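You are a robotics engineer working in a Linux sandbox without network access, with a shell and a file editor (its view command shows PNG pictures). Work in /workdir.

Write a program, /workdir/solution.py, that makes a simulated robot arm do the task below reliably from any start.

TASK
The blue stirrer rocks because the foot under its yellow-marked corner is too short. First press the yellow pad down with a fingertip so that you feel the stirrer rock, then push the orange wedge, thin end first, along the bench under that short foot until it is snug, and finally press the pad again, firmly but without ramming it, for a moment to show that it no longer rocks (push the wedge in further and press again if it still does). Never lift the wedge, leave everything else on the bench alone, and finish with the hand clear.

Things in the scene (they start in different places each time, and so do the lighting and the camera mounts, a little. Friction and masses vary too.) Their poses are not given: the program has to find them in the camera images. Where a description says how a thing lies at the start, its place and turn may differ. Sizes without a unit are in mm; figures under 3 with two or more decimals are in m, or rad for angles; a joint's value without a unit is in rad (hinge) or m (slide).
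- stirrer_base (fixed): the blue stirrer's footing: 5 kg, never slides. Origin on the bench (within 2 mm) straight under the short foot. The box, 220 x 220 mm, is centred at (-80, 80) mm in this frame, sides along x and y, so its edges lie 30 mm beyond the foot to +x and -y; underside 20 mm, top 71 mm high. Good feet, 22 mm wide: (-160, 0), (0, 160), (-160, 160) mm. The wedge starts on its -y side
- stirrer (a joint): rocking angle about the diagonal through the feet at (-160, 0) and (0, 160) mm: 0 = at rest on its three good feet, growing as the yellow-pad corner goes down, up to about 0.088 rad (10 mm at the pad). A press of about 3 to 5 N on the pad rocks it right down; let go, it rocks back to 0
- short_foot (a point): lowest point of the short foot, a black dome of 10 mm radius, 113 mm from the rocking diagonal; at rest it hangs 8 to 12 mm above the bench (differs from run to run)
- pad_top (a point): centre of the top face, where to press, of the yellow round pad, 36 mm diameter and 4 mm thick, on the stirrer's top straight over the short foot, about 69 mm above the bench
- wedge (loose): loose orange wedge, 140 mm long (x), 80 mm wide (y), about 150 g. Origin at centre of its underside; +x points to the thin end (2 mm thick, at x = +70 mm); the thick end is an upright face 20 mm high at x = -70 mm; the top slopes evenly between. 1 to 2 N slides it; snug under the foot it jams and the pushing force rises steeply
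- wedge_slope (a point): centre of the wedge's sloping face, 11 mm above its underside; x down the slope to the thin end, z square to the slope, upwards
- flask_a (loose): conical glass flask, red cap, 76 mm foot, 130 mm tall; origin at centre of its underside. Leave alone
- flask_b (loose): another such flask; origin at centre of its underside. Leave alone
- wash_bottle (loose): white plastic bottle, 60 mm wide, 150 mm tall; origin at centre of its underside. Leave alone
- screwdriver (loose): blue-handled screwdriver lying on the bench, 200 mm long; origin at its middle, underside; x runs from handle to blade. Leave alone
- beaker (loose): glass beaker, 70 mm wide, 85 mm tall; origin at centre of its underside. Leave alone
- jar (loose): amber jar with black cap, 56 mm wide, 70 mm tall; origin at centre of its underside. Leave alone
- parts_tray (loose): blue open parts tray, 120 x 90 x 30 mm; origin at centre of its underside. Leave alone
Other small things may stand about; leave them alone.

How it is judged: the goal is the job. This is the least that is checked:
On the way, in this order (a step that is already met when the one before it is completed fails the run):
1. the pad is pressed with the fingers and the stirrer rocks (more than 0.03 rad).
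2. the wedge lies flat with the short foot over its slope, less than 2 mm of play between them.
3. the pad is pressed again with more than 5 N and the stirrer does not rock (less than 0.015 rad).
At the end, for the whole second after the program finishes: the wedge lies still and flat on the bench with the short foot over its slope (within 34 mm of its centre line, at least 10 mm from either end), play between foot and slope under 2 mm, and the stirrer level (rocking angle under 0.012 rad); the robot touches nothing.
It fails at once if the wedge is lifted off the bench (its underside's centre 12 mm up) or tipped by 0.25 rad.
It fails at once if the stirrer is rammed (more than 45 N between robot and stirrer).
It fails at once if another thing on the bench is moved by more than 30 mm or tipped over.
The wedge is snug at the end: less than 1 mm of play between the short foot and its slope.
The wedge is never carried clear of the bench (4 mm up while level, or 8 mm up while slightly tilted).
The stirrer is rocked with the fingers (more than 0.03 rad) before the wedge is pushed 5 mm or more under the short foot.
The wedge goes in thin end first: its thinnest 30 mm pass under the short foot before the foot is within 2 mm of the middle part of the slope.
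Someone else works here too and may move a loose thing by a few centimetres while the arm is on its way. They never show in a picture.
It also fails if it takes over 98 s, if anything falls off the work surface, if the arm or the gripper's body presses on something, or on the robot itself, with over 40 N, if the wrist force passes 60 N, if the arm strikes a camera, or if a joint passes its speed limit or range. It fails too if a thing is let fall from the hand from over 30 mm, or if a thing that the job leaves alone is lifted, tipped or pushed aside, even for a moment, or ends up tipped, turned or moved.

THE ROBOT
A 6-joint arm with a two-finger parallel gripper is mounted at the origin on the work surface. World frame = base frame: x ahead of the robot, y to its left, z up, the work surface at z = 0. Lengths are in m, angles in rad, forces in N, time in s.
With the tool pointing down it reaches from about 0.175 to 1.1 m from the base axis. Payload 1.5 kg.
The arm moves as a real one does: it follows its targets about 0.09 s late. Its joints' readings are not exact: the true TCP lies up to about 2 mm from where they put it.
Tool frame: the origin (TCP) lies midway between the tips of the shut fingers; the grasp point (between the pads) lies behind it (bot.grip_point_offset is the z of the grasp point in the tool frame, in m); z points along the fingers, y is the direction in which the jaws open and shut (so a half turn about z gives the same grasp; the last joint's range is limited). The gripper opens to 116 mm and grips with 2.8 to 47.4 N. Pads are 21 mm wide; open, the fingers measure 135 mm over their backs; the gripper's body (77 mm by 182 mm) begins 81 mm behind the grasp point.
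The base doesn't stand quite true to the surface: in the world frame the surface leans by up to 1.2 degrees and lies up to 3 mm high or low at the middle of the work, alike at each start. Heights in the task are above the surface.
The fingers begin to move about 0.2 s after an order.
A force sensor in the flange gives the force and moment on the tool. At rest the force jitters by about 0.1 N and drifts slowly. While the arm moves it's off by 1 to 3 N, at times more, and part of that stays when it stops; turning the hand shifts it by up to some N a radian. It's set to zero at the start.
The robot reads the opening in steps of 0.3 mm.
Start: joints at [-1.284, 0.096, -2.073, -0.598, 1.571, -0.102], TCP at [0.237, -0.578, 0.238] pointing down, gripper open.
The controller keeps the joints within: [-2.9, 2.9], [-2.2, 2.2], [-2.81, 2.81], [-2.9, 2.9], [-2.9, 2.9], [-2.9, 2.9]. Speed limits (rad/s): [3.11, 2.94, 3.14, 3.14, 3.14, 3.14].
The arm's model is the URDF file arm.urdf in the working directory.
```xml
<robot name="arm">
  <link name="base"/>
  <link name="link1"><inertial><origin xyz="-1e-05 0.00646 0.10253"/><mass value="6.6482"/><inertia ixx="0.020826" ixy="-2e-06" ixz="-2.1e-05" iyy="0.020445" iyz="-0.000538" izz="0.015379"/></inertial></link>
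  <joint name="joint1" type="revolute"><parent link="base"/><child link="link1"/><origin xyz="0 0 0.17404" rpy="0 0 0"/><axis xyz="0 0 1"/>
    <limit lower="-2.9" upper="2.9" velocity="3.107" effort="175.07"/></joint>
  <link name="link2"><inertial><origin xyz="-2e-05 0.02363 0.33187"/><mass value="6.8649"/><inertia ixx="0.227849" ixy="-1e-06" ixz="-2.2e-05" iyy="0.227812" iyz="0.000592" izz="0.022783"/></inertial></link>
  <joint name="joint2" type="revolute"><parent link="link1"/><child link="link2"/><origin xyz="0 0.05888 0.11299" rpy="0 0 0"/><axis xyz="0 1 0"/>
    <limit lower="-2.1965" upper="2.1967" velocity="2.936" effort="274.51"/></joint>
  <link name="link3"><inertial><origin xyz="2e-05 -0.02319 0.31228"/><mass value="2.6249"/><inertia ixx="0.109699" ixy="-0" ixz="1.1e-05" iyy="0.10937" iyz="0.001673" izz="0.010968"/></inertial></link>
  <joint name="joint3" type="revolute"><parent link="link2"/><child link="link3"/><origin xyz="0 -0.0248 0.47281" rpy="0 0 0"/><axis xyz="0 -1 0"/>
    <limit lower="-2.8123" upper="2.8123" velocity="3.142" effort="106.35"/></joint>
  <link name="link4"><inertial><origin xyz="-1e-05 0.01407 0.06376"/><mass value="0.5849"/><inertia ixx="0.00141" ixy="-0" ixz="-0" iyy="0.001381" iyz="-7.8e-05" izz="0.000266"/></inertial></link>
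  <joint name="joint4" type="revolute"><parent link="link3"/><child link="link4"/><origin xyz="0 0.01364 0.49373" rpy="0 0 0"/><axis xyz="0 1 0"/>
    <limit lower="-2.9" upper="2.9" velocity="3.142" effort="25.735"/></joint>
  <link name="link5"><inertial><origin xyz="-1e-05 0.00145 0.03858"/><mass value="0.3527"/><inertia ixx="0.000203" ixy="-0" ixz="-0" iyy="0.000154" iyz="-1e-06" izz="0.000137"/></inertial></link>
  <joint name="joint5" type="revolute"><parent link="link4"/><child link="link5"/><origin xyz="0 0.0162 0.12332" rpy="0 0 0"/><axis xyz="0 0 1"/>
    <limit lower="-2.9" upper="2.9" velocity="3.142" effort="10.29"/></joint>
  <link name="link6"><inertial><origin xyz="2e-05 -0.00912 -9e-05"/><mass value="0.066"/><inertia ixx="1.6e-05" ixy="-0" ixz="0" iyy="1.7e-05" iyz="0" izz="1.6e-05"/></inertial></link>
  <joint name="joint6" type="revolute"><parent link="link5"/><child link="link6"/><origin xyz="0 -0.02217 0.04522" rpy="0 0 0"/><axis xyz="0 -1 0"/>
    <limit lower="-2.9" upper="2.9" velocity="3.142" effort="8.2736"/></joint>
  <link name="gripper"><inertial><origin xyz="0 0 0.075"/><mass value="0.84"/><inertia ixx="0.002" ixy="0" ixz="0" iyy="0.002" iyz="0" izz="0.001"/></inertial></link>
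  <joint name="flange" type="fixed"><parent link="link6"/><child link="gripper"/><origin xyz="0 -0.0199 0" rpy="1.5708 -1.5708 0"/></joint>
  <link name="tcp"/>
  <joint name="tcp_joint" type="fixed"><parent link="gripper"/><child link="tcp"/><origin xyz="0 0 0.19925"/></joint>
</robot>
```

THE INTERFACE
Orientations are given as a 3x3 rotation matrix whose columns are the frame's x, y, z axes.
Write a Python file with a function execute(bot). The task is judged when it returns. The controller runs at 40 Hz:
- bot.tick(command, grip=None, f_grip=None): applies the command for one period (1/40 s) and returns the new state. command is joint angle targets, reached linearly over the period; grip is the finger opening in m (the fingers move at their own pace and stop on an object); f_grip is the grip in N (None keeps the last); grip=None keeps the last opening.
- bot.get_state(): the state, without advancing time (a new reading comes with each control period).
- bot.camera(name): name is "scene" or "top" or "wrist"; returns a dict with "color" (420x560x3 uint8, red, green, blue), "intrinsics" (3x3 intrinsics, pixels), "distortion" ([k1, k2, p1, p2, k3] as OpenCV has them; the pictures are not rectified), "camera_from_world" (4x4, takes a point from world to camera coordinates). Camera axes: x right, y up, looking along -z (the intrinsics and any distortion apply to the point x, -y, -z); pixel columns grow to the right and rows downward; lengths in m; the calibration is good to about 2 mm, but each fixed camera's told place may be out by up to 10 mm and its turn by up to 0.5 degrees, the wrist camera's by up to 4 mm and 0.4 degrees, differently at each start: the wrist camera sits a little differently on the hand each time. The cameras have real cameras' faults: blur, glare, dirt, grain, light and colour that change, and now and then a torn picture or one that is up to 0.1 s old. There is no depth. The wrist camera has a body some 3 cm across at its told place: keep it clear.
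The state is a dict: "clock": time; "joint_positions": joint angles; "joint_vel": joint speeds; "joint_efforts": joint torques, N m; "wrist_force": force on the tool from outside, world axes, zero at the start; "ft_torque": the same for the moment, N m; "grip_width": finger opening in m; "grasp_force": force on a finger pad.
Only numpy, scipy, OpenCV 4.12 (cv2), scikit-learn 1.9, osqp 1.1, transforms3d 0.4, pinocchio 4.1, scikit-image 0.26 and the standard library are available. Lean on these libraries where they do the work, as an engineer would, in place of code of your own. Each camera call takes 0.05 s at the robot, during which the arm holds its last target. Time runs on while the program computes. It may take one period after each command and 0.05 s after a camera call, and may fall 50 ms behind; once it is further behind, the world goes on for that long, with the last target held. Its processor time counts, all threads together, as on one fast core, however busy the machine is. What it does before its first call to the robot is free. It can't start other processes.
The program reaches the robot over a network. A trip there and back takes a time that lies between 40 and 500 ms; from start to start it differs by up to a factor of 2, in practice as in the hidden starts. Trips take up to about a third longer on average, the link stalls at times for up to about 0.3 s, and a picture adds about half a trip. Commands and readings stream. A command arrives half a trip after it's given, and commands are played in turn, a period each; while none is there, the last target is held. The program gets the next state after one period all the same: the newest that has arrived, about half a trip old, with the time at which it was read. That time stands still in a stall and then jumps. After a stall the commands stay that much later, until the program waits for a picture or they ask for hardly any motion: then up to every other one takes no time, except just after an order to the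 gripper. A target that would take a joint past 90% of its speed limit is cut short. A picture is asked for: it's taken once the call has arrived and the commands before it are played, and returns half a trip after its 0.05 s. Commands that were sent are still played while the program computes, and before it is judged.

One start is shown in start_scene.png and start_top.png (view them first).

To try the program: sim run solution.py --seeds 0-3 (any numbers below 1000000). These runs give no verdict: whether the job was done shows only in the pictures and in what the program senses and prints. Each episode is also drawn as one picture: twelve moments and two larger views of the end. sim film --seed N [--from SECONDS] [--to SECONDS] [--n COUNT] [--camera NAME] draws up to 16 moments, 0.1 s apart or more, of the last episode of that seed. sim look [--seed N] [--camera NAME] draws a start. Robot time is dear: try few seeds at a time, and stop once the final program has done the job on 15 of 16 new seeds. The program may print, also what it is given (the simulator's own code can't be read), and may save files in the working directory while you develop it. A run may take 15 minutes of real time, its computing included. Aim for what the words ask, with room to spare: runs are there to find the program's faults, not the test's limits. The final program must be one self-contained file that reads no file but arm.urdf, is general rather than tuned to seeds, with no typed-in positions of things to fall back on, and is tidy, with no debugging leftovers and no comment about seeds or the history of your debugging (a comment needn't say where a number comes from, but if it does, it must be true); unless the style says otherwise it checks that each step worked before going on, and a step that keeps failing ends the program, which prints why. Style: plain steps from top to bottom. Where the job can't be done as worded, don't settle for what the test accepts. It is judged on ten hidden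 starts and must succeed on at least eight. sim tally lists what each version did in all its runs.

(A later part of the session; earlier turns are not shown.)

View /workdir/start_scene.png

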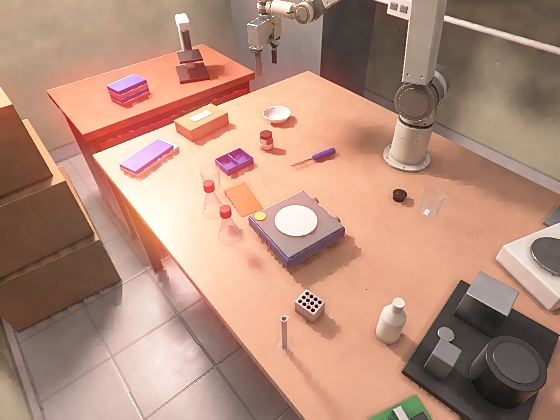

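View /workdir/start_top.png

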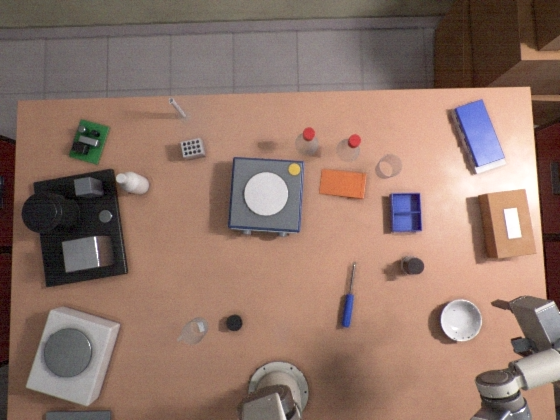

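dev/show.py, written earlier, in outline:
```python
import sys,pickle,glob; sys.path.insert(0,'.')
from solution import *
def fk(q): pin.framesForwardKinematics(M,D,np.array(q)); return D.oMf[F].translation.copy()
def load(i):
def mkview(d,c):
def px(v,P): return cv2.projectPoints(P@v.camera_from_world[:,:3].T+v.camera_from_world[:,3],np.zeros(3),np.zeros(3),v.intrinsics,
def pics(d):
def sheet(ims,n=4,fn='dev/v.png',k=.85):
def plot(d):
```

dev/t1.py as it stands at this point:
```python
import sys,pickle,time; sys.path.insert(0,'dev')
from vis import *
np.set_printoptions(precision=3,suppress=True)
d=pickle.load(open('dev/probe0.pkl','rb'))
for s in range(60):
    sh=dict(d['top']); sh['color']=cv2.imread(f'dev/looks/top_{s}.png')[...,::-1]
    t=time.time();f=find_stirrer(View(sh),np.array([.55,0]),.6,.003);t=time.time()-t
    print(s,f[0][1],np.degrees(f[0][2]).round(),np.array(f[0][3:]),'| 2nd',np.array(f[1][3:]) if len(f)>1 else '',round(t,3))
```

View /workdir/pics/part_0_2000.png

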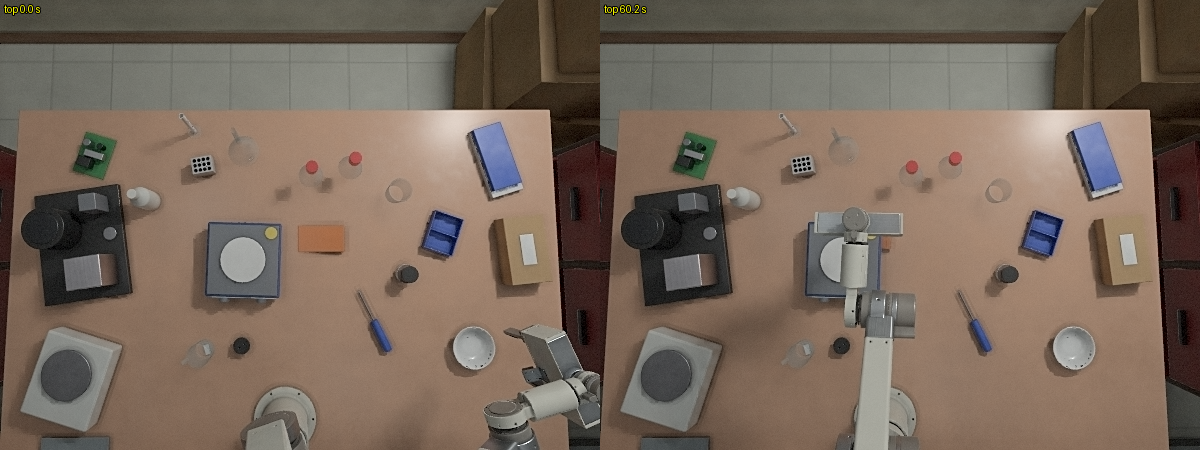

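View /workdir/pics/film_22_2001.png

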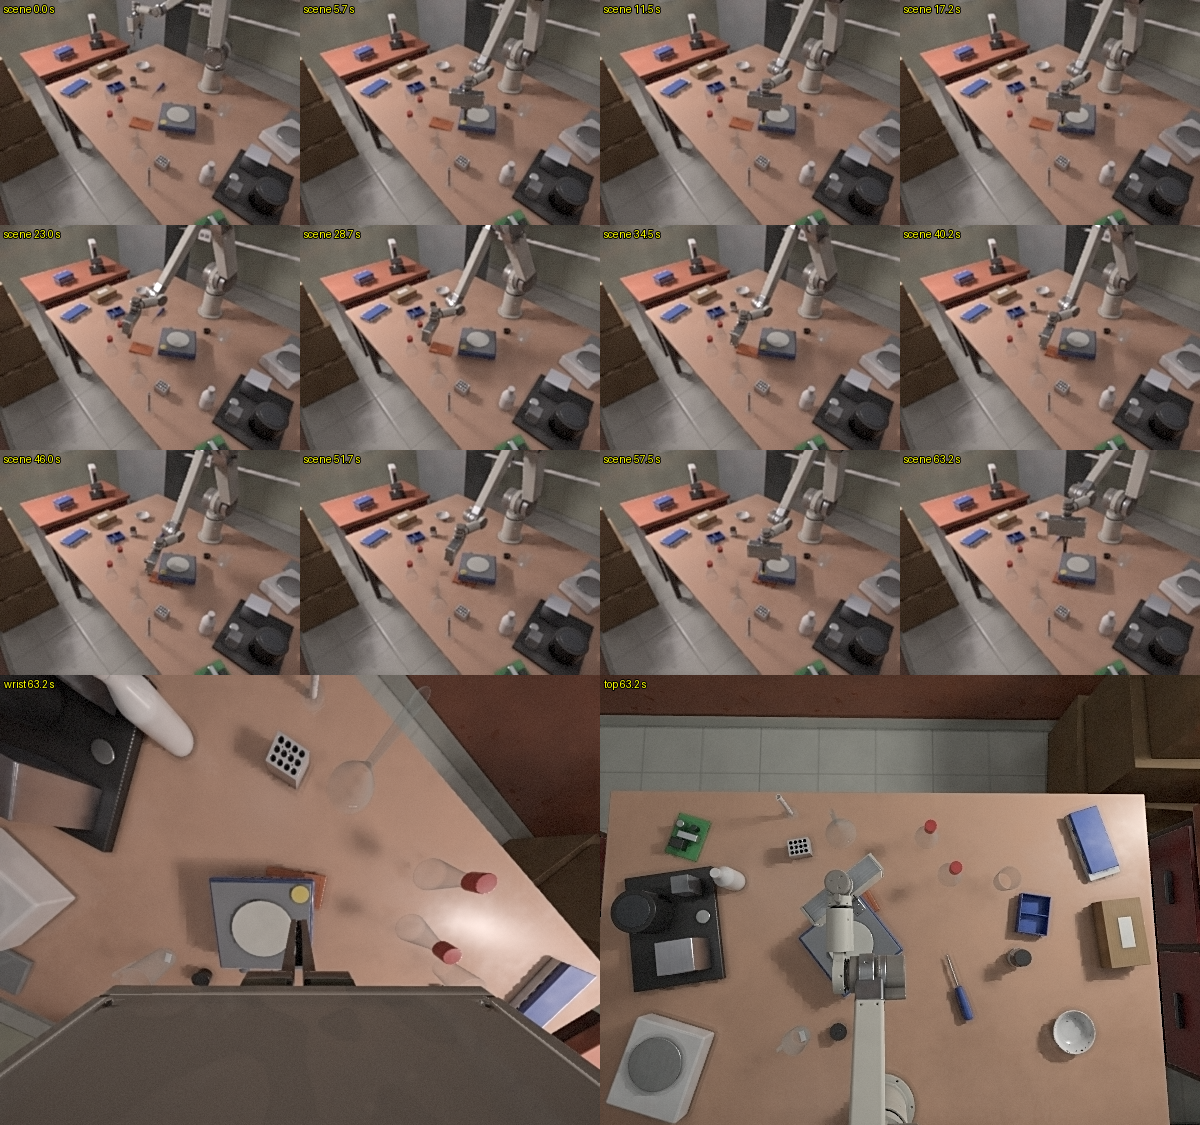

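```bash
cd /workdir; sim run solution.py --seeds 2004-2009 | grep -v drawn
```

```text
seed 2004: ran (61.25 s, 0.35 s of it while the program computed)
  peaks (forces smoothed over 0.04 s; joint_speed as a share of its limit): {'wrist_N': 21.37, 'joint_speed': 0.32}
  printed:
    first press: the pad went down 9.5 mm
    wedge jammed at 9 N, 72 mm under the foot, which is 3 mm off its centre line
    test press: the pad went down 0.2 mm and was held with 17 N
    done: the stirrer no longer rocks
seed 2005: ran (55.68 s, 0.36 s of it while the program computed)
  peaks (forces smoothed over 0.04 s; joint_speed as a share of its limit): {'wrist_N': 20.24, 'joint_speed': 0.32}
  printed:
    first press: the pad went down 9.6 mm
    wedge jammed at 9 N, 71 mm under the foot, which is 0 mm off its centre line
    test press: the pad went down 0.2 mm and was held with 17 N
    done: the stirrer no longer rocks
seed 2006: ran (59.04 s, 0.3 s of it while the program computed)
  peaks (forces smoothed over 0.04 s; joint_speed as a share of its limit): {'wrist_N': 22.51, 'joint_speed': 0.35}
  printed:
    first press: the pad went down 9.7 mm
    wedge jammed at 10 N, 59 mm under the foot, which is 1 mm off its centre line
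    test press: the pad went down 0.2 mm and was held with 18 N
    done: the stirrer no longer rocks
seed 2007: ran (59.0 s, 0.17 s of it while the program computed)
  peaks (forces smoothed over 0.04 s; joint_speed as a share of its limit): {'wrist_N': 26.72, 'joint_speed': 0.31}
  printed:
    first press: the pad went down 9.6 mm
    wedge jammed at 9 N, 79 mm under the foot, which is 0 mm off its centre line
    test press: the pad went down 0.2 mm and was held with 22 N
    done: the stirrer no longer rocks
seed 2008: ran (60.44 s)
  peaks (forces smoothed over 0.04 s; joint_speed as a share of its limit): {'wrist_N': 22.52, 'joint_speed': 0.29}
  printed:
    first press: the pad went down 9.6 mm
    wedge jammed at 10 N, 75 mm under the foot, which is 2 mm off its centre line
    test press: the pad went down 0.2 mm and was held with 18 N
    done: the stirrer no longer rocks
seed 2009: ran (62.57 s, 0.05 s of it while the program computed)
  peaks (forces smoothed over 0.04 s; joint_speed as a share of its limit): {'wrist_N': 19.49, 'joint_speed': 0.54}
  printed:
    first press: the pad went down 9.4 mm
    wedge jammed at 10 N, 76 mm under the foot, which is 1 mm off its centre line
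    test press: the pad went down 0.2 mm and was held with 15 N
    done: the stirrer no longer rocks
6 run
```

```bash
cd /workdir; sim run solution.py --seeds 2010-2015 | grep -v drawn
mkdir -p dev/ends; for s in $(seq 2000 2015); do for c in top scene; do cp $(sim film --seed $s --camera $c --n 2 | awk '{print $2}') dev/ends/${c}_$s.png; done; done
python3 - <<'E'
import sys; sys.path.insert(0,'dev')
from show import *
for cam,fn,sl in(('top','dev/v.png',np.s_[100:360,180:490]),('scene','dev/f.png',np.s_[110:370,130:440])):
    ims=[]
    for s in range(2000,2016):
        im=cv2.GaussianBlur(cv2.imread(f'dev/ends/{cam}_{s}.png').astype(float),(0,0),.7); a,b=im[:,:600],im[:,600:]
        d=np.clip(.35*a+70+3*(b-a),0,255).astype(np.uint8)[sl].copy(); cv2.putText(d,str(s),(2,14),0,.5,(0,255,255)); ims.append(d)
    sheet(ims,4,fn,1.5)
E
sim tally solution.py
```

View /workdir/dev/v.png

View /workdir/dev/f.png

```text
seed 2010: ran (63.39 s, 0.28 s of it while the program computed)
  peaks (forces smoothed over 0.04 s; joint_speed as a share of its limit): {'wrist_N': 25.26, 'joint_speed': 0.34}
  printed:
    first press: the pad went down 9.6 mm
    wedge jammed at 10 N, 77 mm under the foot, which is 3 mm off its centre line
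    test press: the pad went down 0.3 mm and was held with 21 N
    done: the stirrer no longer rocks
seed 2011: ran (61.18 s, 0.3 s of it while the program computed)
  peaks (forces smoothed over 0.04 s; joint_speed as a share of its limit): {'wrist_N': 22.6, 'joint_speed': 0.37}
  printed:
    first press: the pad went down 9.5 mm
    wedge jammed at 10 N, 73 mm under the foot, which is 0 mm off its centre line
    test press: the pad went down 0.2 mm and was held with 17 N
    done: the stirrer no longer rocks
seed 2012: ran (59.93 s, 0.08 s of it while the program computed)
  peaks (forces smoothed over 0.04 s; joint_speed as a share of its limit): {'wrist_N': 29.07, 'joint_speed': 0.32}
  printed:
    first press: the pad went down 9.8 mm
    wedge jammed at 10 N, 68 mm under the foot, which is 2 mm off its centre line
    test press: the pad went down 0.2 mm and was held with 23 N
    done: the stirrer no longer rocks
seed 2013: ran (60.18 s, 0.24 s of it while the program computed)
  peaks (forces smoothed over 0.04 s; joint_speed as a share of its limit): {'wrist_N': 21.9, 'joint_speed': 0.27}
  printed:
    first press: the pad went down 9.6 mm
    wedge jammed at 9 N, 72 mm under the foot, which is 2 mm off its centre line
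    test press: the pad went down 0.2 mm and was held with 18 N
    done: the stirrer no longer rocks
seed 2014: ran (38.74 s)
  peaks (forces smoothed over 0.04 s; joint_speed as a share of its limit): {'wrist_N': 16.33, 'joint_speed': 0.37}
  printed:
    first press: the pad went down 9.4 mm
    stopped: the wedge cannot be made out in the wrist camera
seed 2015: ran (60.18 s, 0.1 s of it while the program computed)
  peaks (forces smoothed over 0.04 s; joint_speed as a share of its limit): {'wrist_N': 24.5, 'joint_speed': 0.51}
  printed:
    first press: the pad went down 9.6 mm
    wedge jammed at 10 N, 74 mm under the foot, which is 6 mm off its centre line
    test press: the pad went down 0.2 mm and was held with 19 N
    done: the stirrer no longer rocks
6 run
version 1, dev/probe0.py: 1 runs, on seeds 0; peak wrist force 0 N, highest fall 0 mm, largest shift of a thing to be left alone 0 mm
version 2, dev/p1.py: 1 runs, on seeds 1; peak wrist force 15 N, highest fall 0 mm, largest shift of a thing to be left alone 0 mm
version 3, dev/run.py: 1 runs, on seeds 0; peak wrist force 27 N, highest fall 0 mm, largest shift of a thing to be left alone 0 mm
version 4, dev/run.py: 3 runs, on seeds 9,48,73; peak wrist force 22 N, highest fall 0 mm, largest shift of a thing to be left alone 2 mm
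version 5, dev/run.py: 4 runs, on seeds 48,62,113,120; peak wrist force 24 N, highest fall 0 mm, largest shift of a thing to be left alone 0 mm
version 6, dev/run.py: 4 runs, on seeds 120,1000-1002; peak wrist force 24 N, highest fall 0 mm, largest shift of a thing to be left alone 0 mm
version 7, dev/run.py: 1 runs, on seeds 48; peak wrist force 22 N, highest fall 0 mm, largest shift of a thing to be left alone 0 mm
version 8, dev/run.py: 1 runs, on seeds 73; peak wrist force 20 N, highest fall 0 mm, largest shift of a thing to be left alone 0 mm
version 9, dev/run.py: 1 runs, on seeds 48; peak wrist force 22 N, highest fall 0 mm, largest shift of a thing to be left alone 0 mm
version 10, dev/run.py: 1 runs, on seeds 73; peak wrist force 20 N, highest fall 0 mm, largest shift of a thing to be left alone 0 mm
version 11, solution.py as it stands: 16 runs, on seeds 2000-2015; peak wrist force 29 N, highest fall 0 mm, largest shift of a thing to be left alone 22 mm
```

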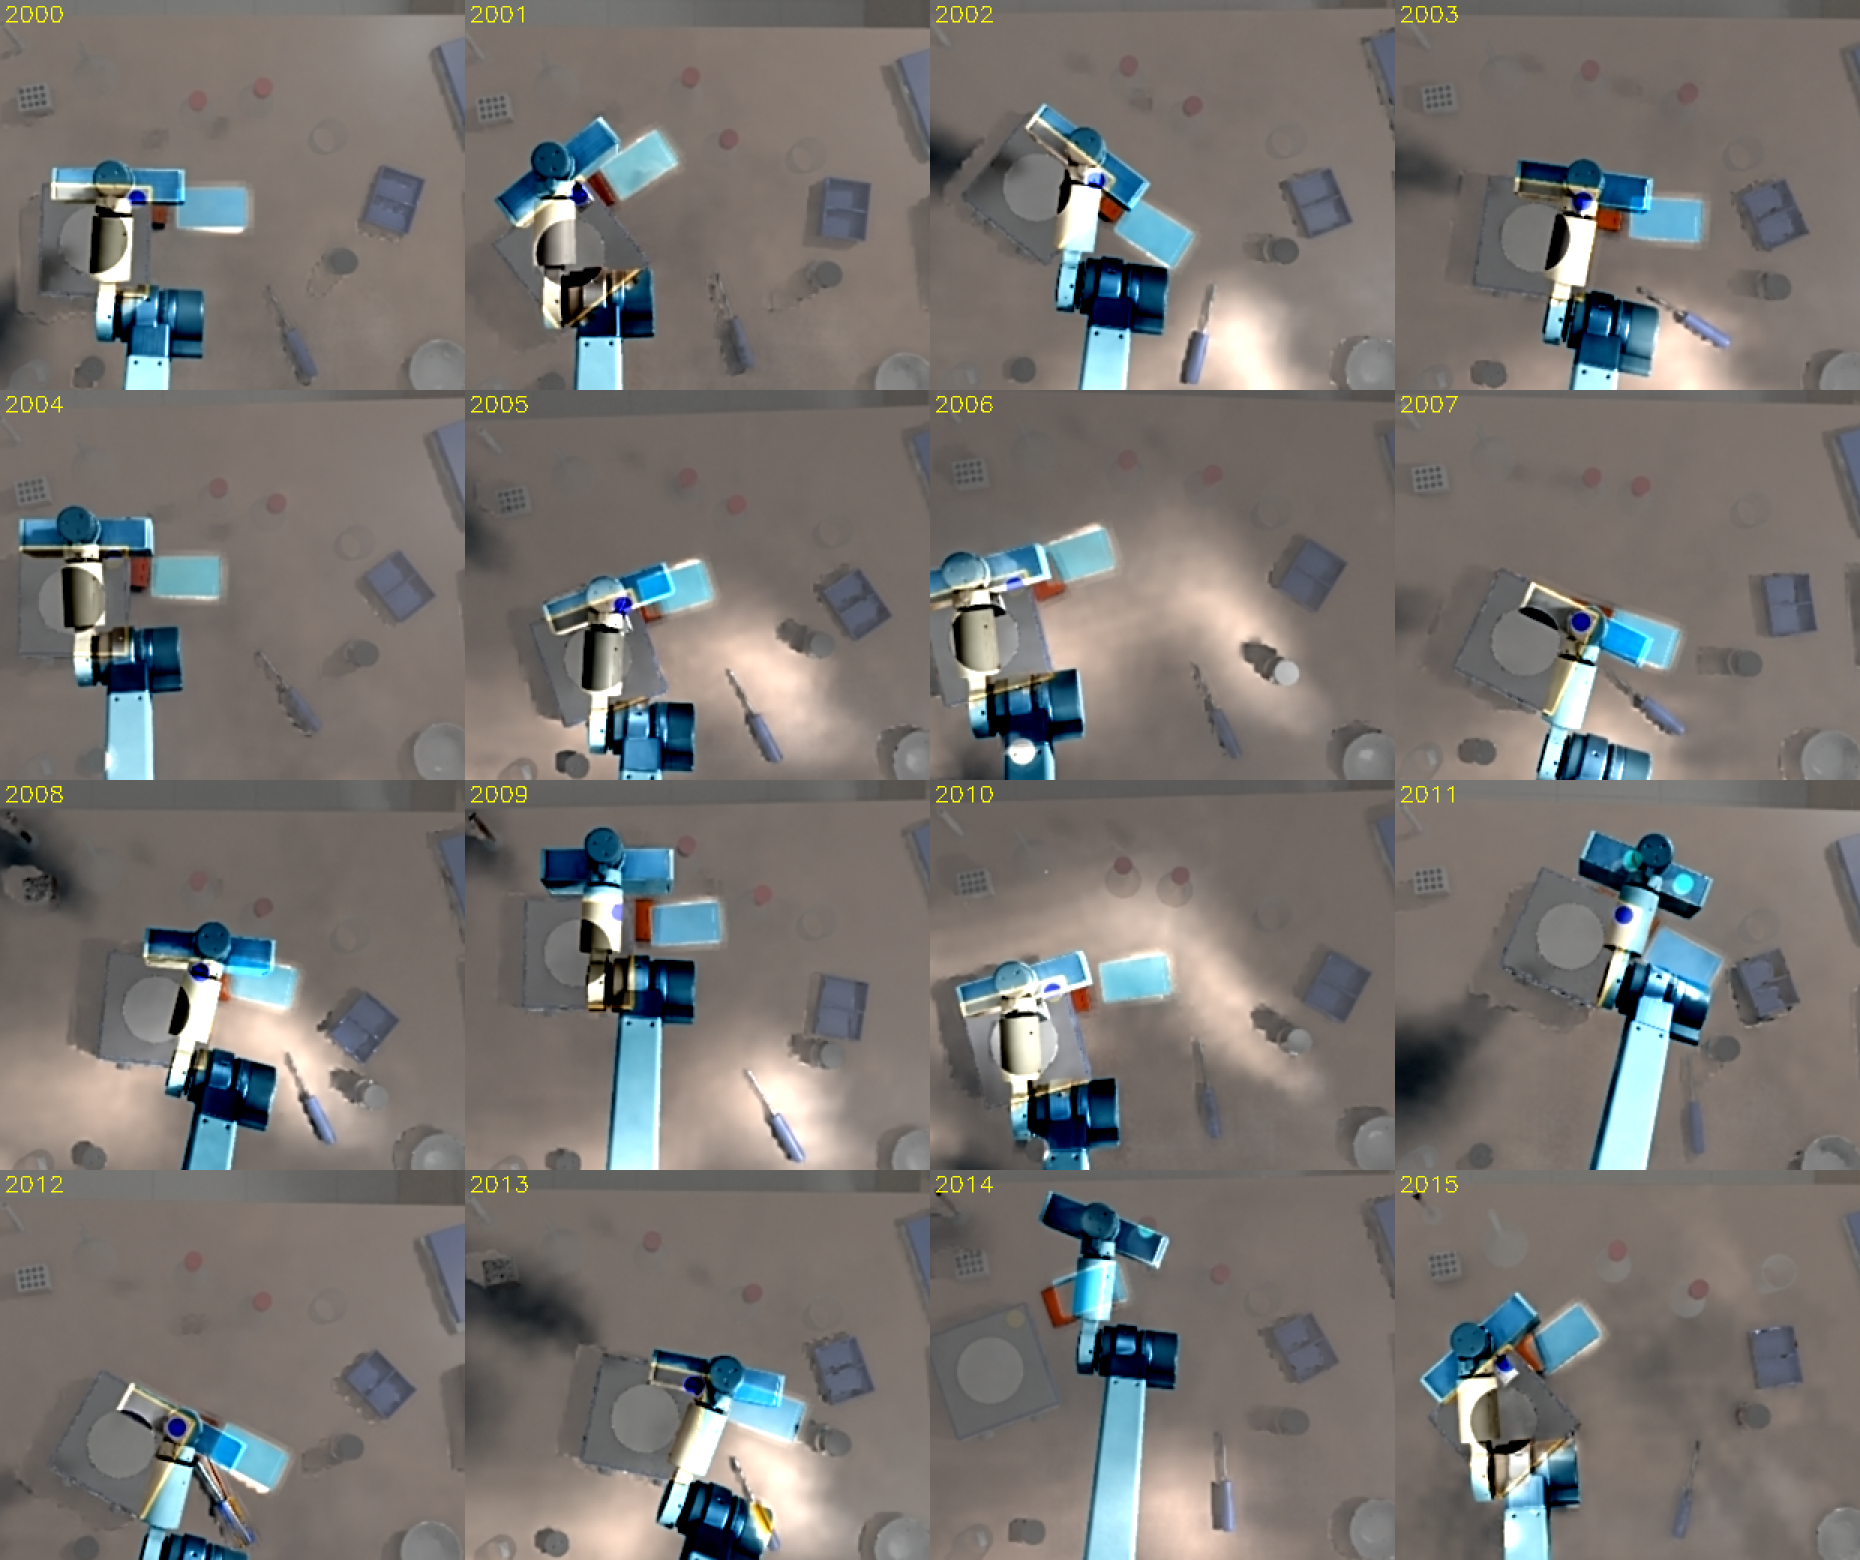

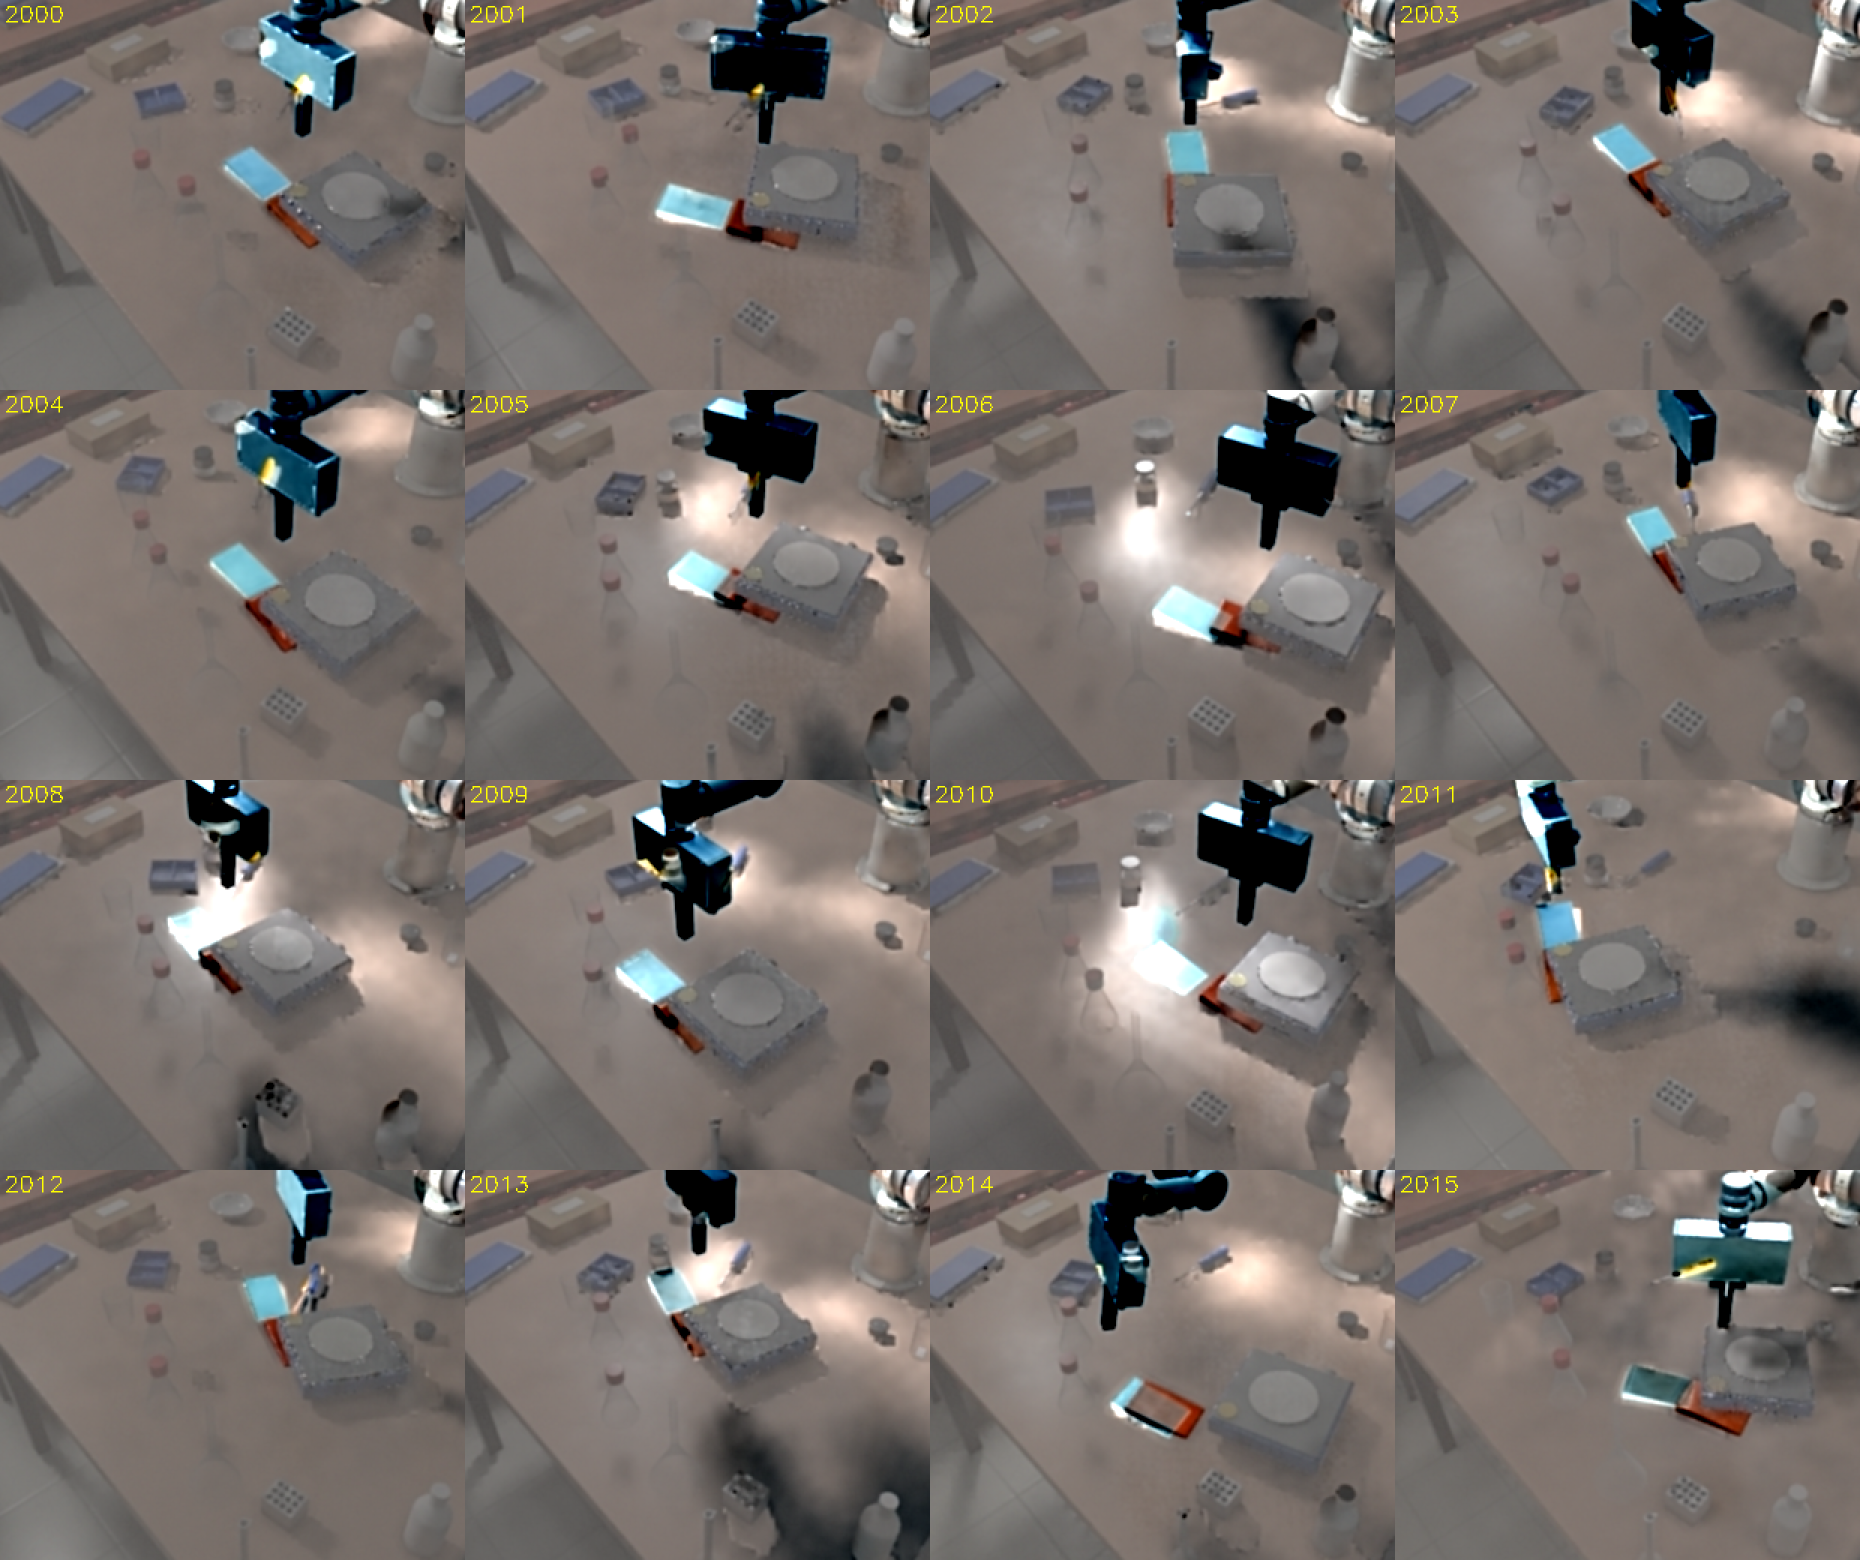

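```bash
cd /workdir; cp $(sim film --seed 2012 --camera wrist --from 18 --to 54 --n 12 | awk '{print $2}') dev/a1.png; cp $(sim film --seed 2014 --camera wrist --from 18 --to 38 --n 9 | awk '{print $2}') dev/a2.png
cat solution.py dev/rec.py dev/extra.py > dev/run.py; sim run dev/run.py --seeds 2014; python3 dev/show.py -1;  python3 - <<'E'
import cv2
a=cv2.imread('/workdir/dev/ends/top_2012.png'); import numpy as np
cv2.imwrite('/workdir/dev/f.png',cv2.resize(np.hstack([a[210:380,240:440],a[210:380,840:1040]]),None,fx=4,fy=4,interpolation=cv2.INTER_CUBIC))
E
```

View /workdir/dev/a1.png

View /workdir/dev/f.png

View /workdir/dev/v.png

```text
seed 2014: ran (39.16 s, 0.07 s of it while the program computed)
  peaks (forces smoothed over 0.04 s; joint_speed as a share of its limit): {'wrist_N': 16.33, 'joint_speed': 0.37}
  printed:
    first press: the pad went down 9.4 mm
    stopped: the wedge cannot be made out in the wrist camera
    dev/rec/1799222992816470441.pkl
seed 2014 drawn, picture: /workdir/pics/film_35_2014.png
1 run
```

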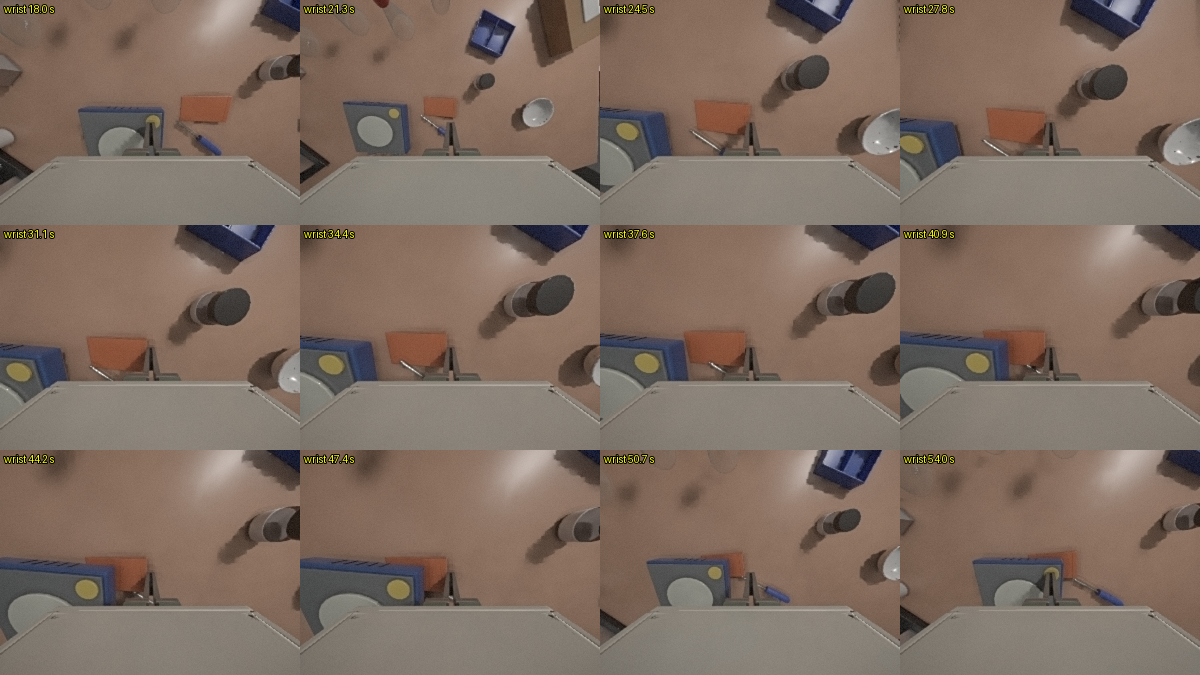

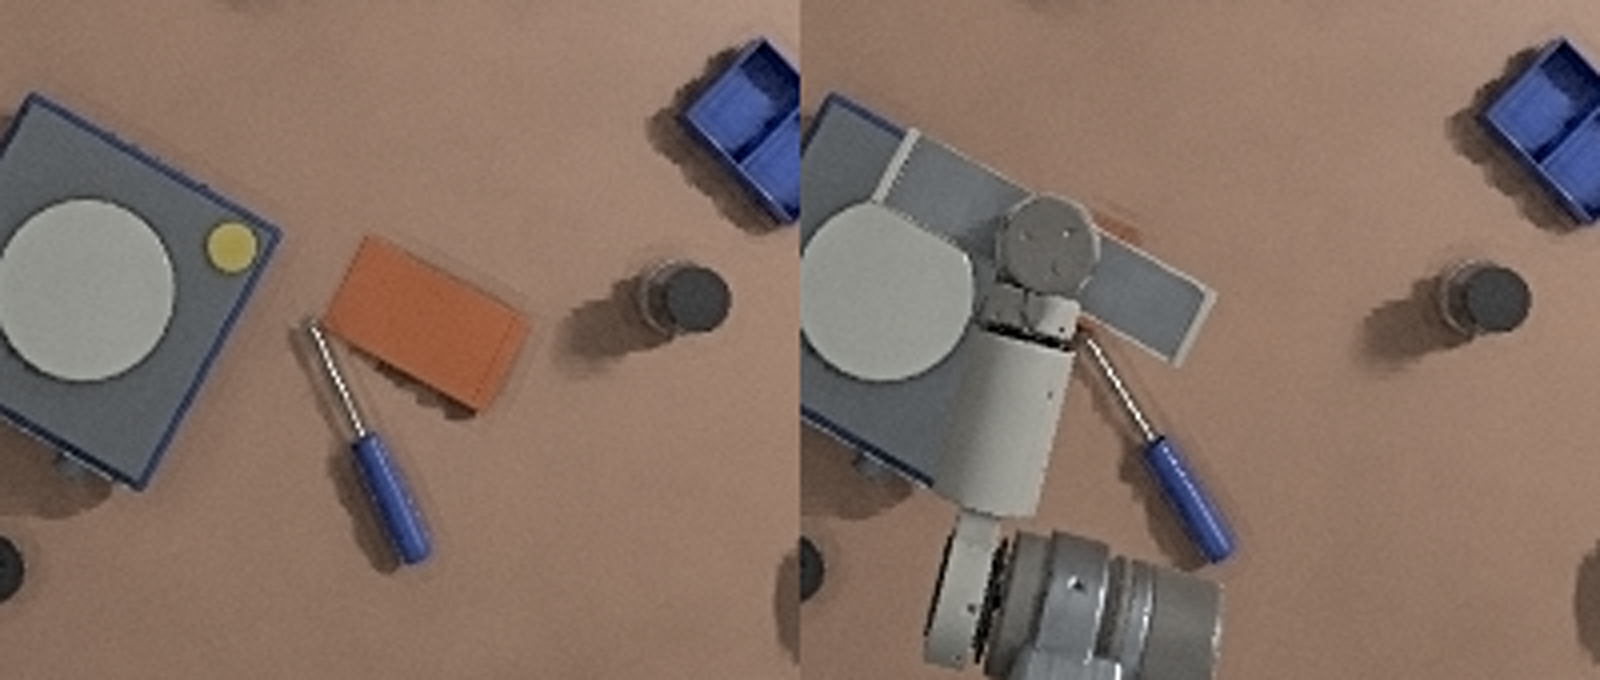

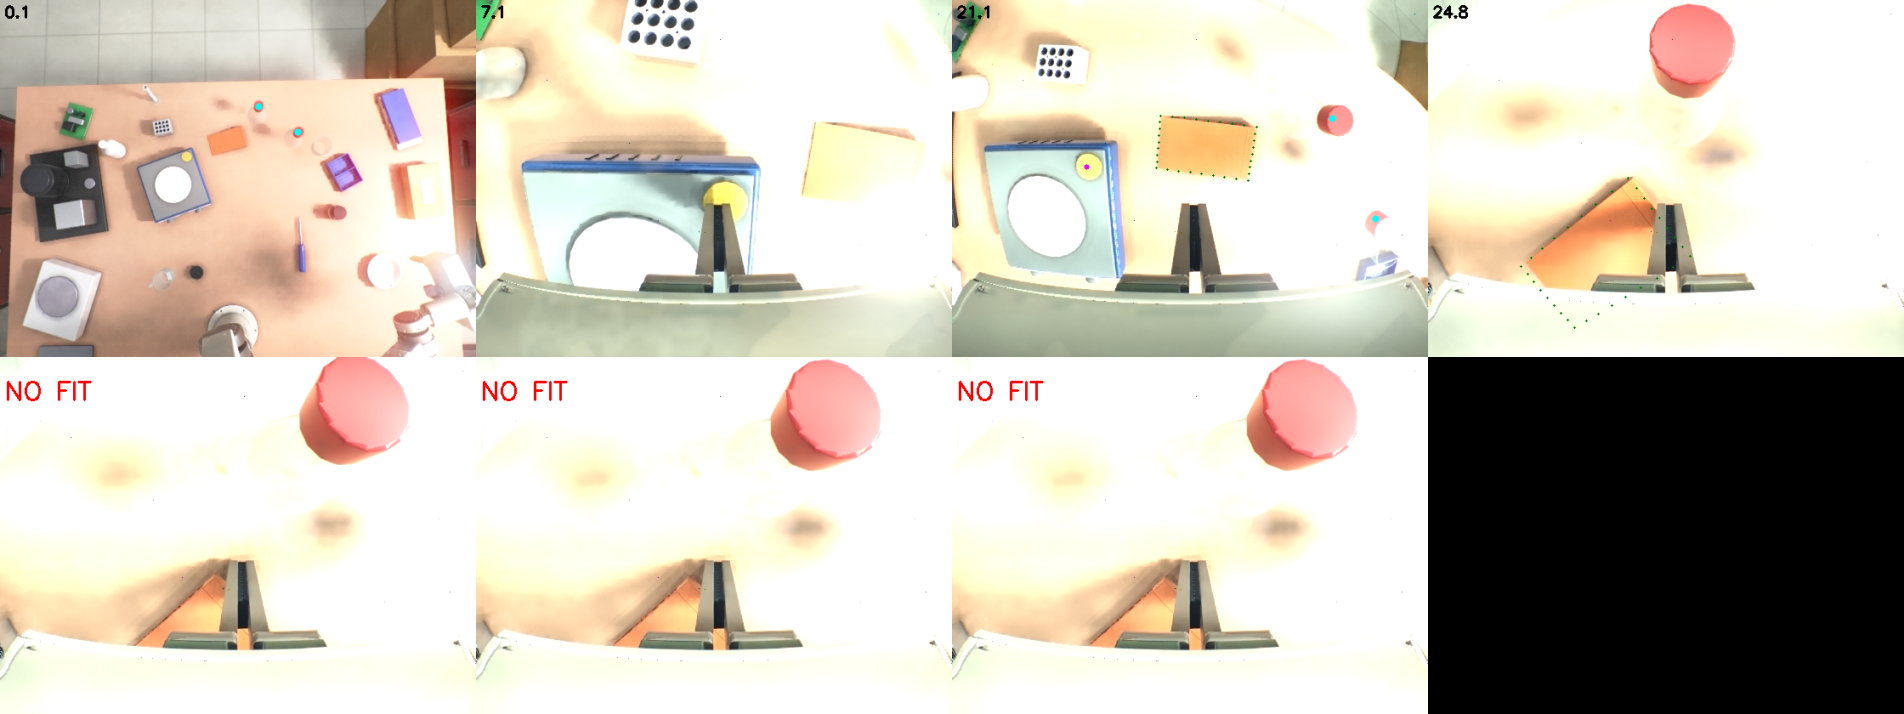

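```bash
cd /workdir; for s in $(seq 200 399) 2012; do cp $(sim look --seed $s --camera top | awk '{print $2}') dev/looks/top_$s.png; done; rm pics/look_*
cat > dev/t6.py <<'E'
import sys; sys.path.insert(0,'dev')
from show import *
d=pickle.load(open('dev/probe0.pkl','rb')); out=[]; S={}
for s in [*range(400),2012]:
    sh=dict(d['top']); sh['color']=cv2.imread(f'dev/looks/top_{s}.png')[...,::-1]; v=View(sh)
    st=find_stirrer(v)
    if st is None: print('no stirrer',s); continue
    w0=search_wedge(v,st); fl=find_flasks(v,st,w0); S[s]=(st,w0,fl)
    p=Plan(v,st.place(0,-.1),.008,.15,.001,st.yaw+np.pi/2)
    warm=p.warmth(); cov=p.covered(st.corners(),w0.corners(0)); warm[cov]=np.median(warm[~cov])
    bh=cv2.morphologyEx(blur(warm,1.5),cv2.MORPH_BLACKHAT,cv2.getStructuringElement(cv2.MORPH_ELLIPSE,(31,31)))
    P=np.array([p.world(c,r) for r,c in np.argwhere((bh>.1)&~cov)]).reshape(-1,2)
    a=w0.aim(st.foot); L=(P-w0.heel)@rot(a); m=(L[:,0]>0)&(L[:,0]<np.linalg.norm(st.foot-w0.heel))
    g=np.abs(L[m,1]).min()-.04 if m.any() else 1
    gf=min([abs(q[1])-.078 for q in [(f-w0.heel)@rot(a) for f in fl] if 0<q[0]<np.linalg.norm(st.foot-w0.heel)+.08] or [1])
    im=np.clip(cv2.merge([p.blue,p.green,p.red]),0,255).astype(np.uint8); 
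    for sg in(-1,1):
        u=p.pixels(np.array([[*(x+sg*.04*unit(a+np.pi/2)),.008] for x in (w0.heel,st.foot+.08*unit(a))])).astype(int); cv2.line(im,tuple(u[0]),tuple(u[1]),(0,160,0))
    cv2.putText(im,'%d %.0f %.0f'%(s,g*1e3,gf*1e3),(2,14),0,.5,(0,0,0)); out.append((min(g,gf),s,im))
pickle.dump(S,open('dev/starts2.pkl','wb'))
out.sort(key=lambda o:o[0]); sheet([o[2] for o in out[:36]],6,k=1)
E
python3 dev/t6.py
```

View /workdir/dev/v.png

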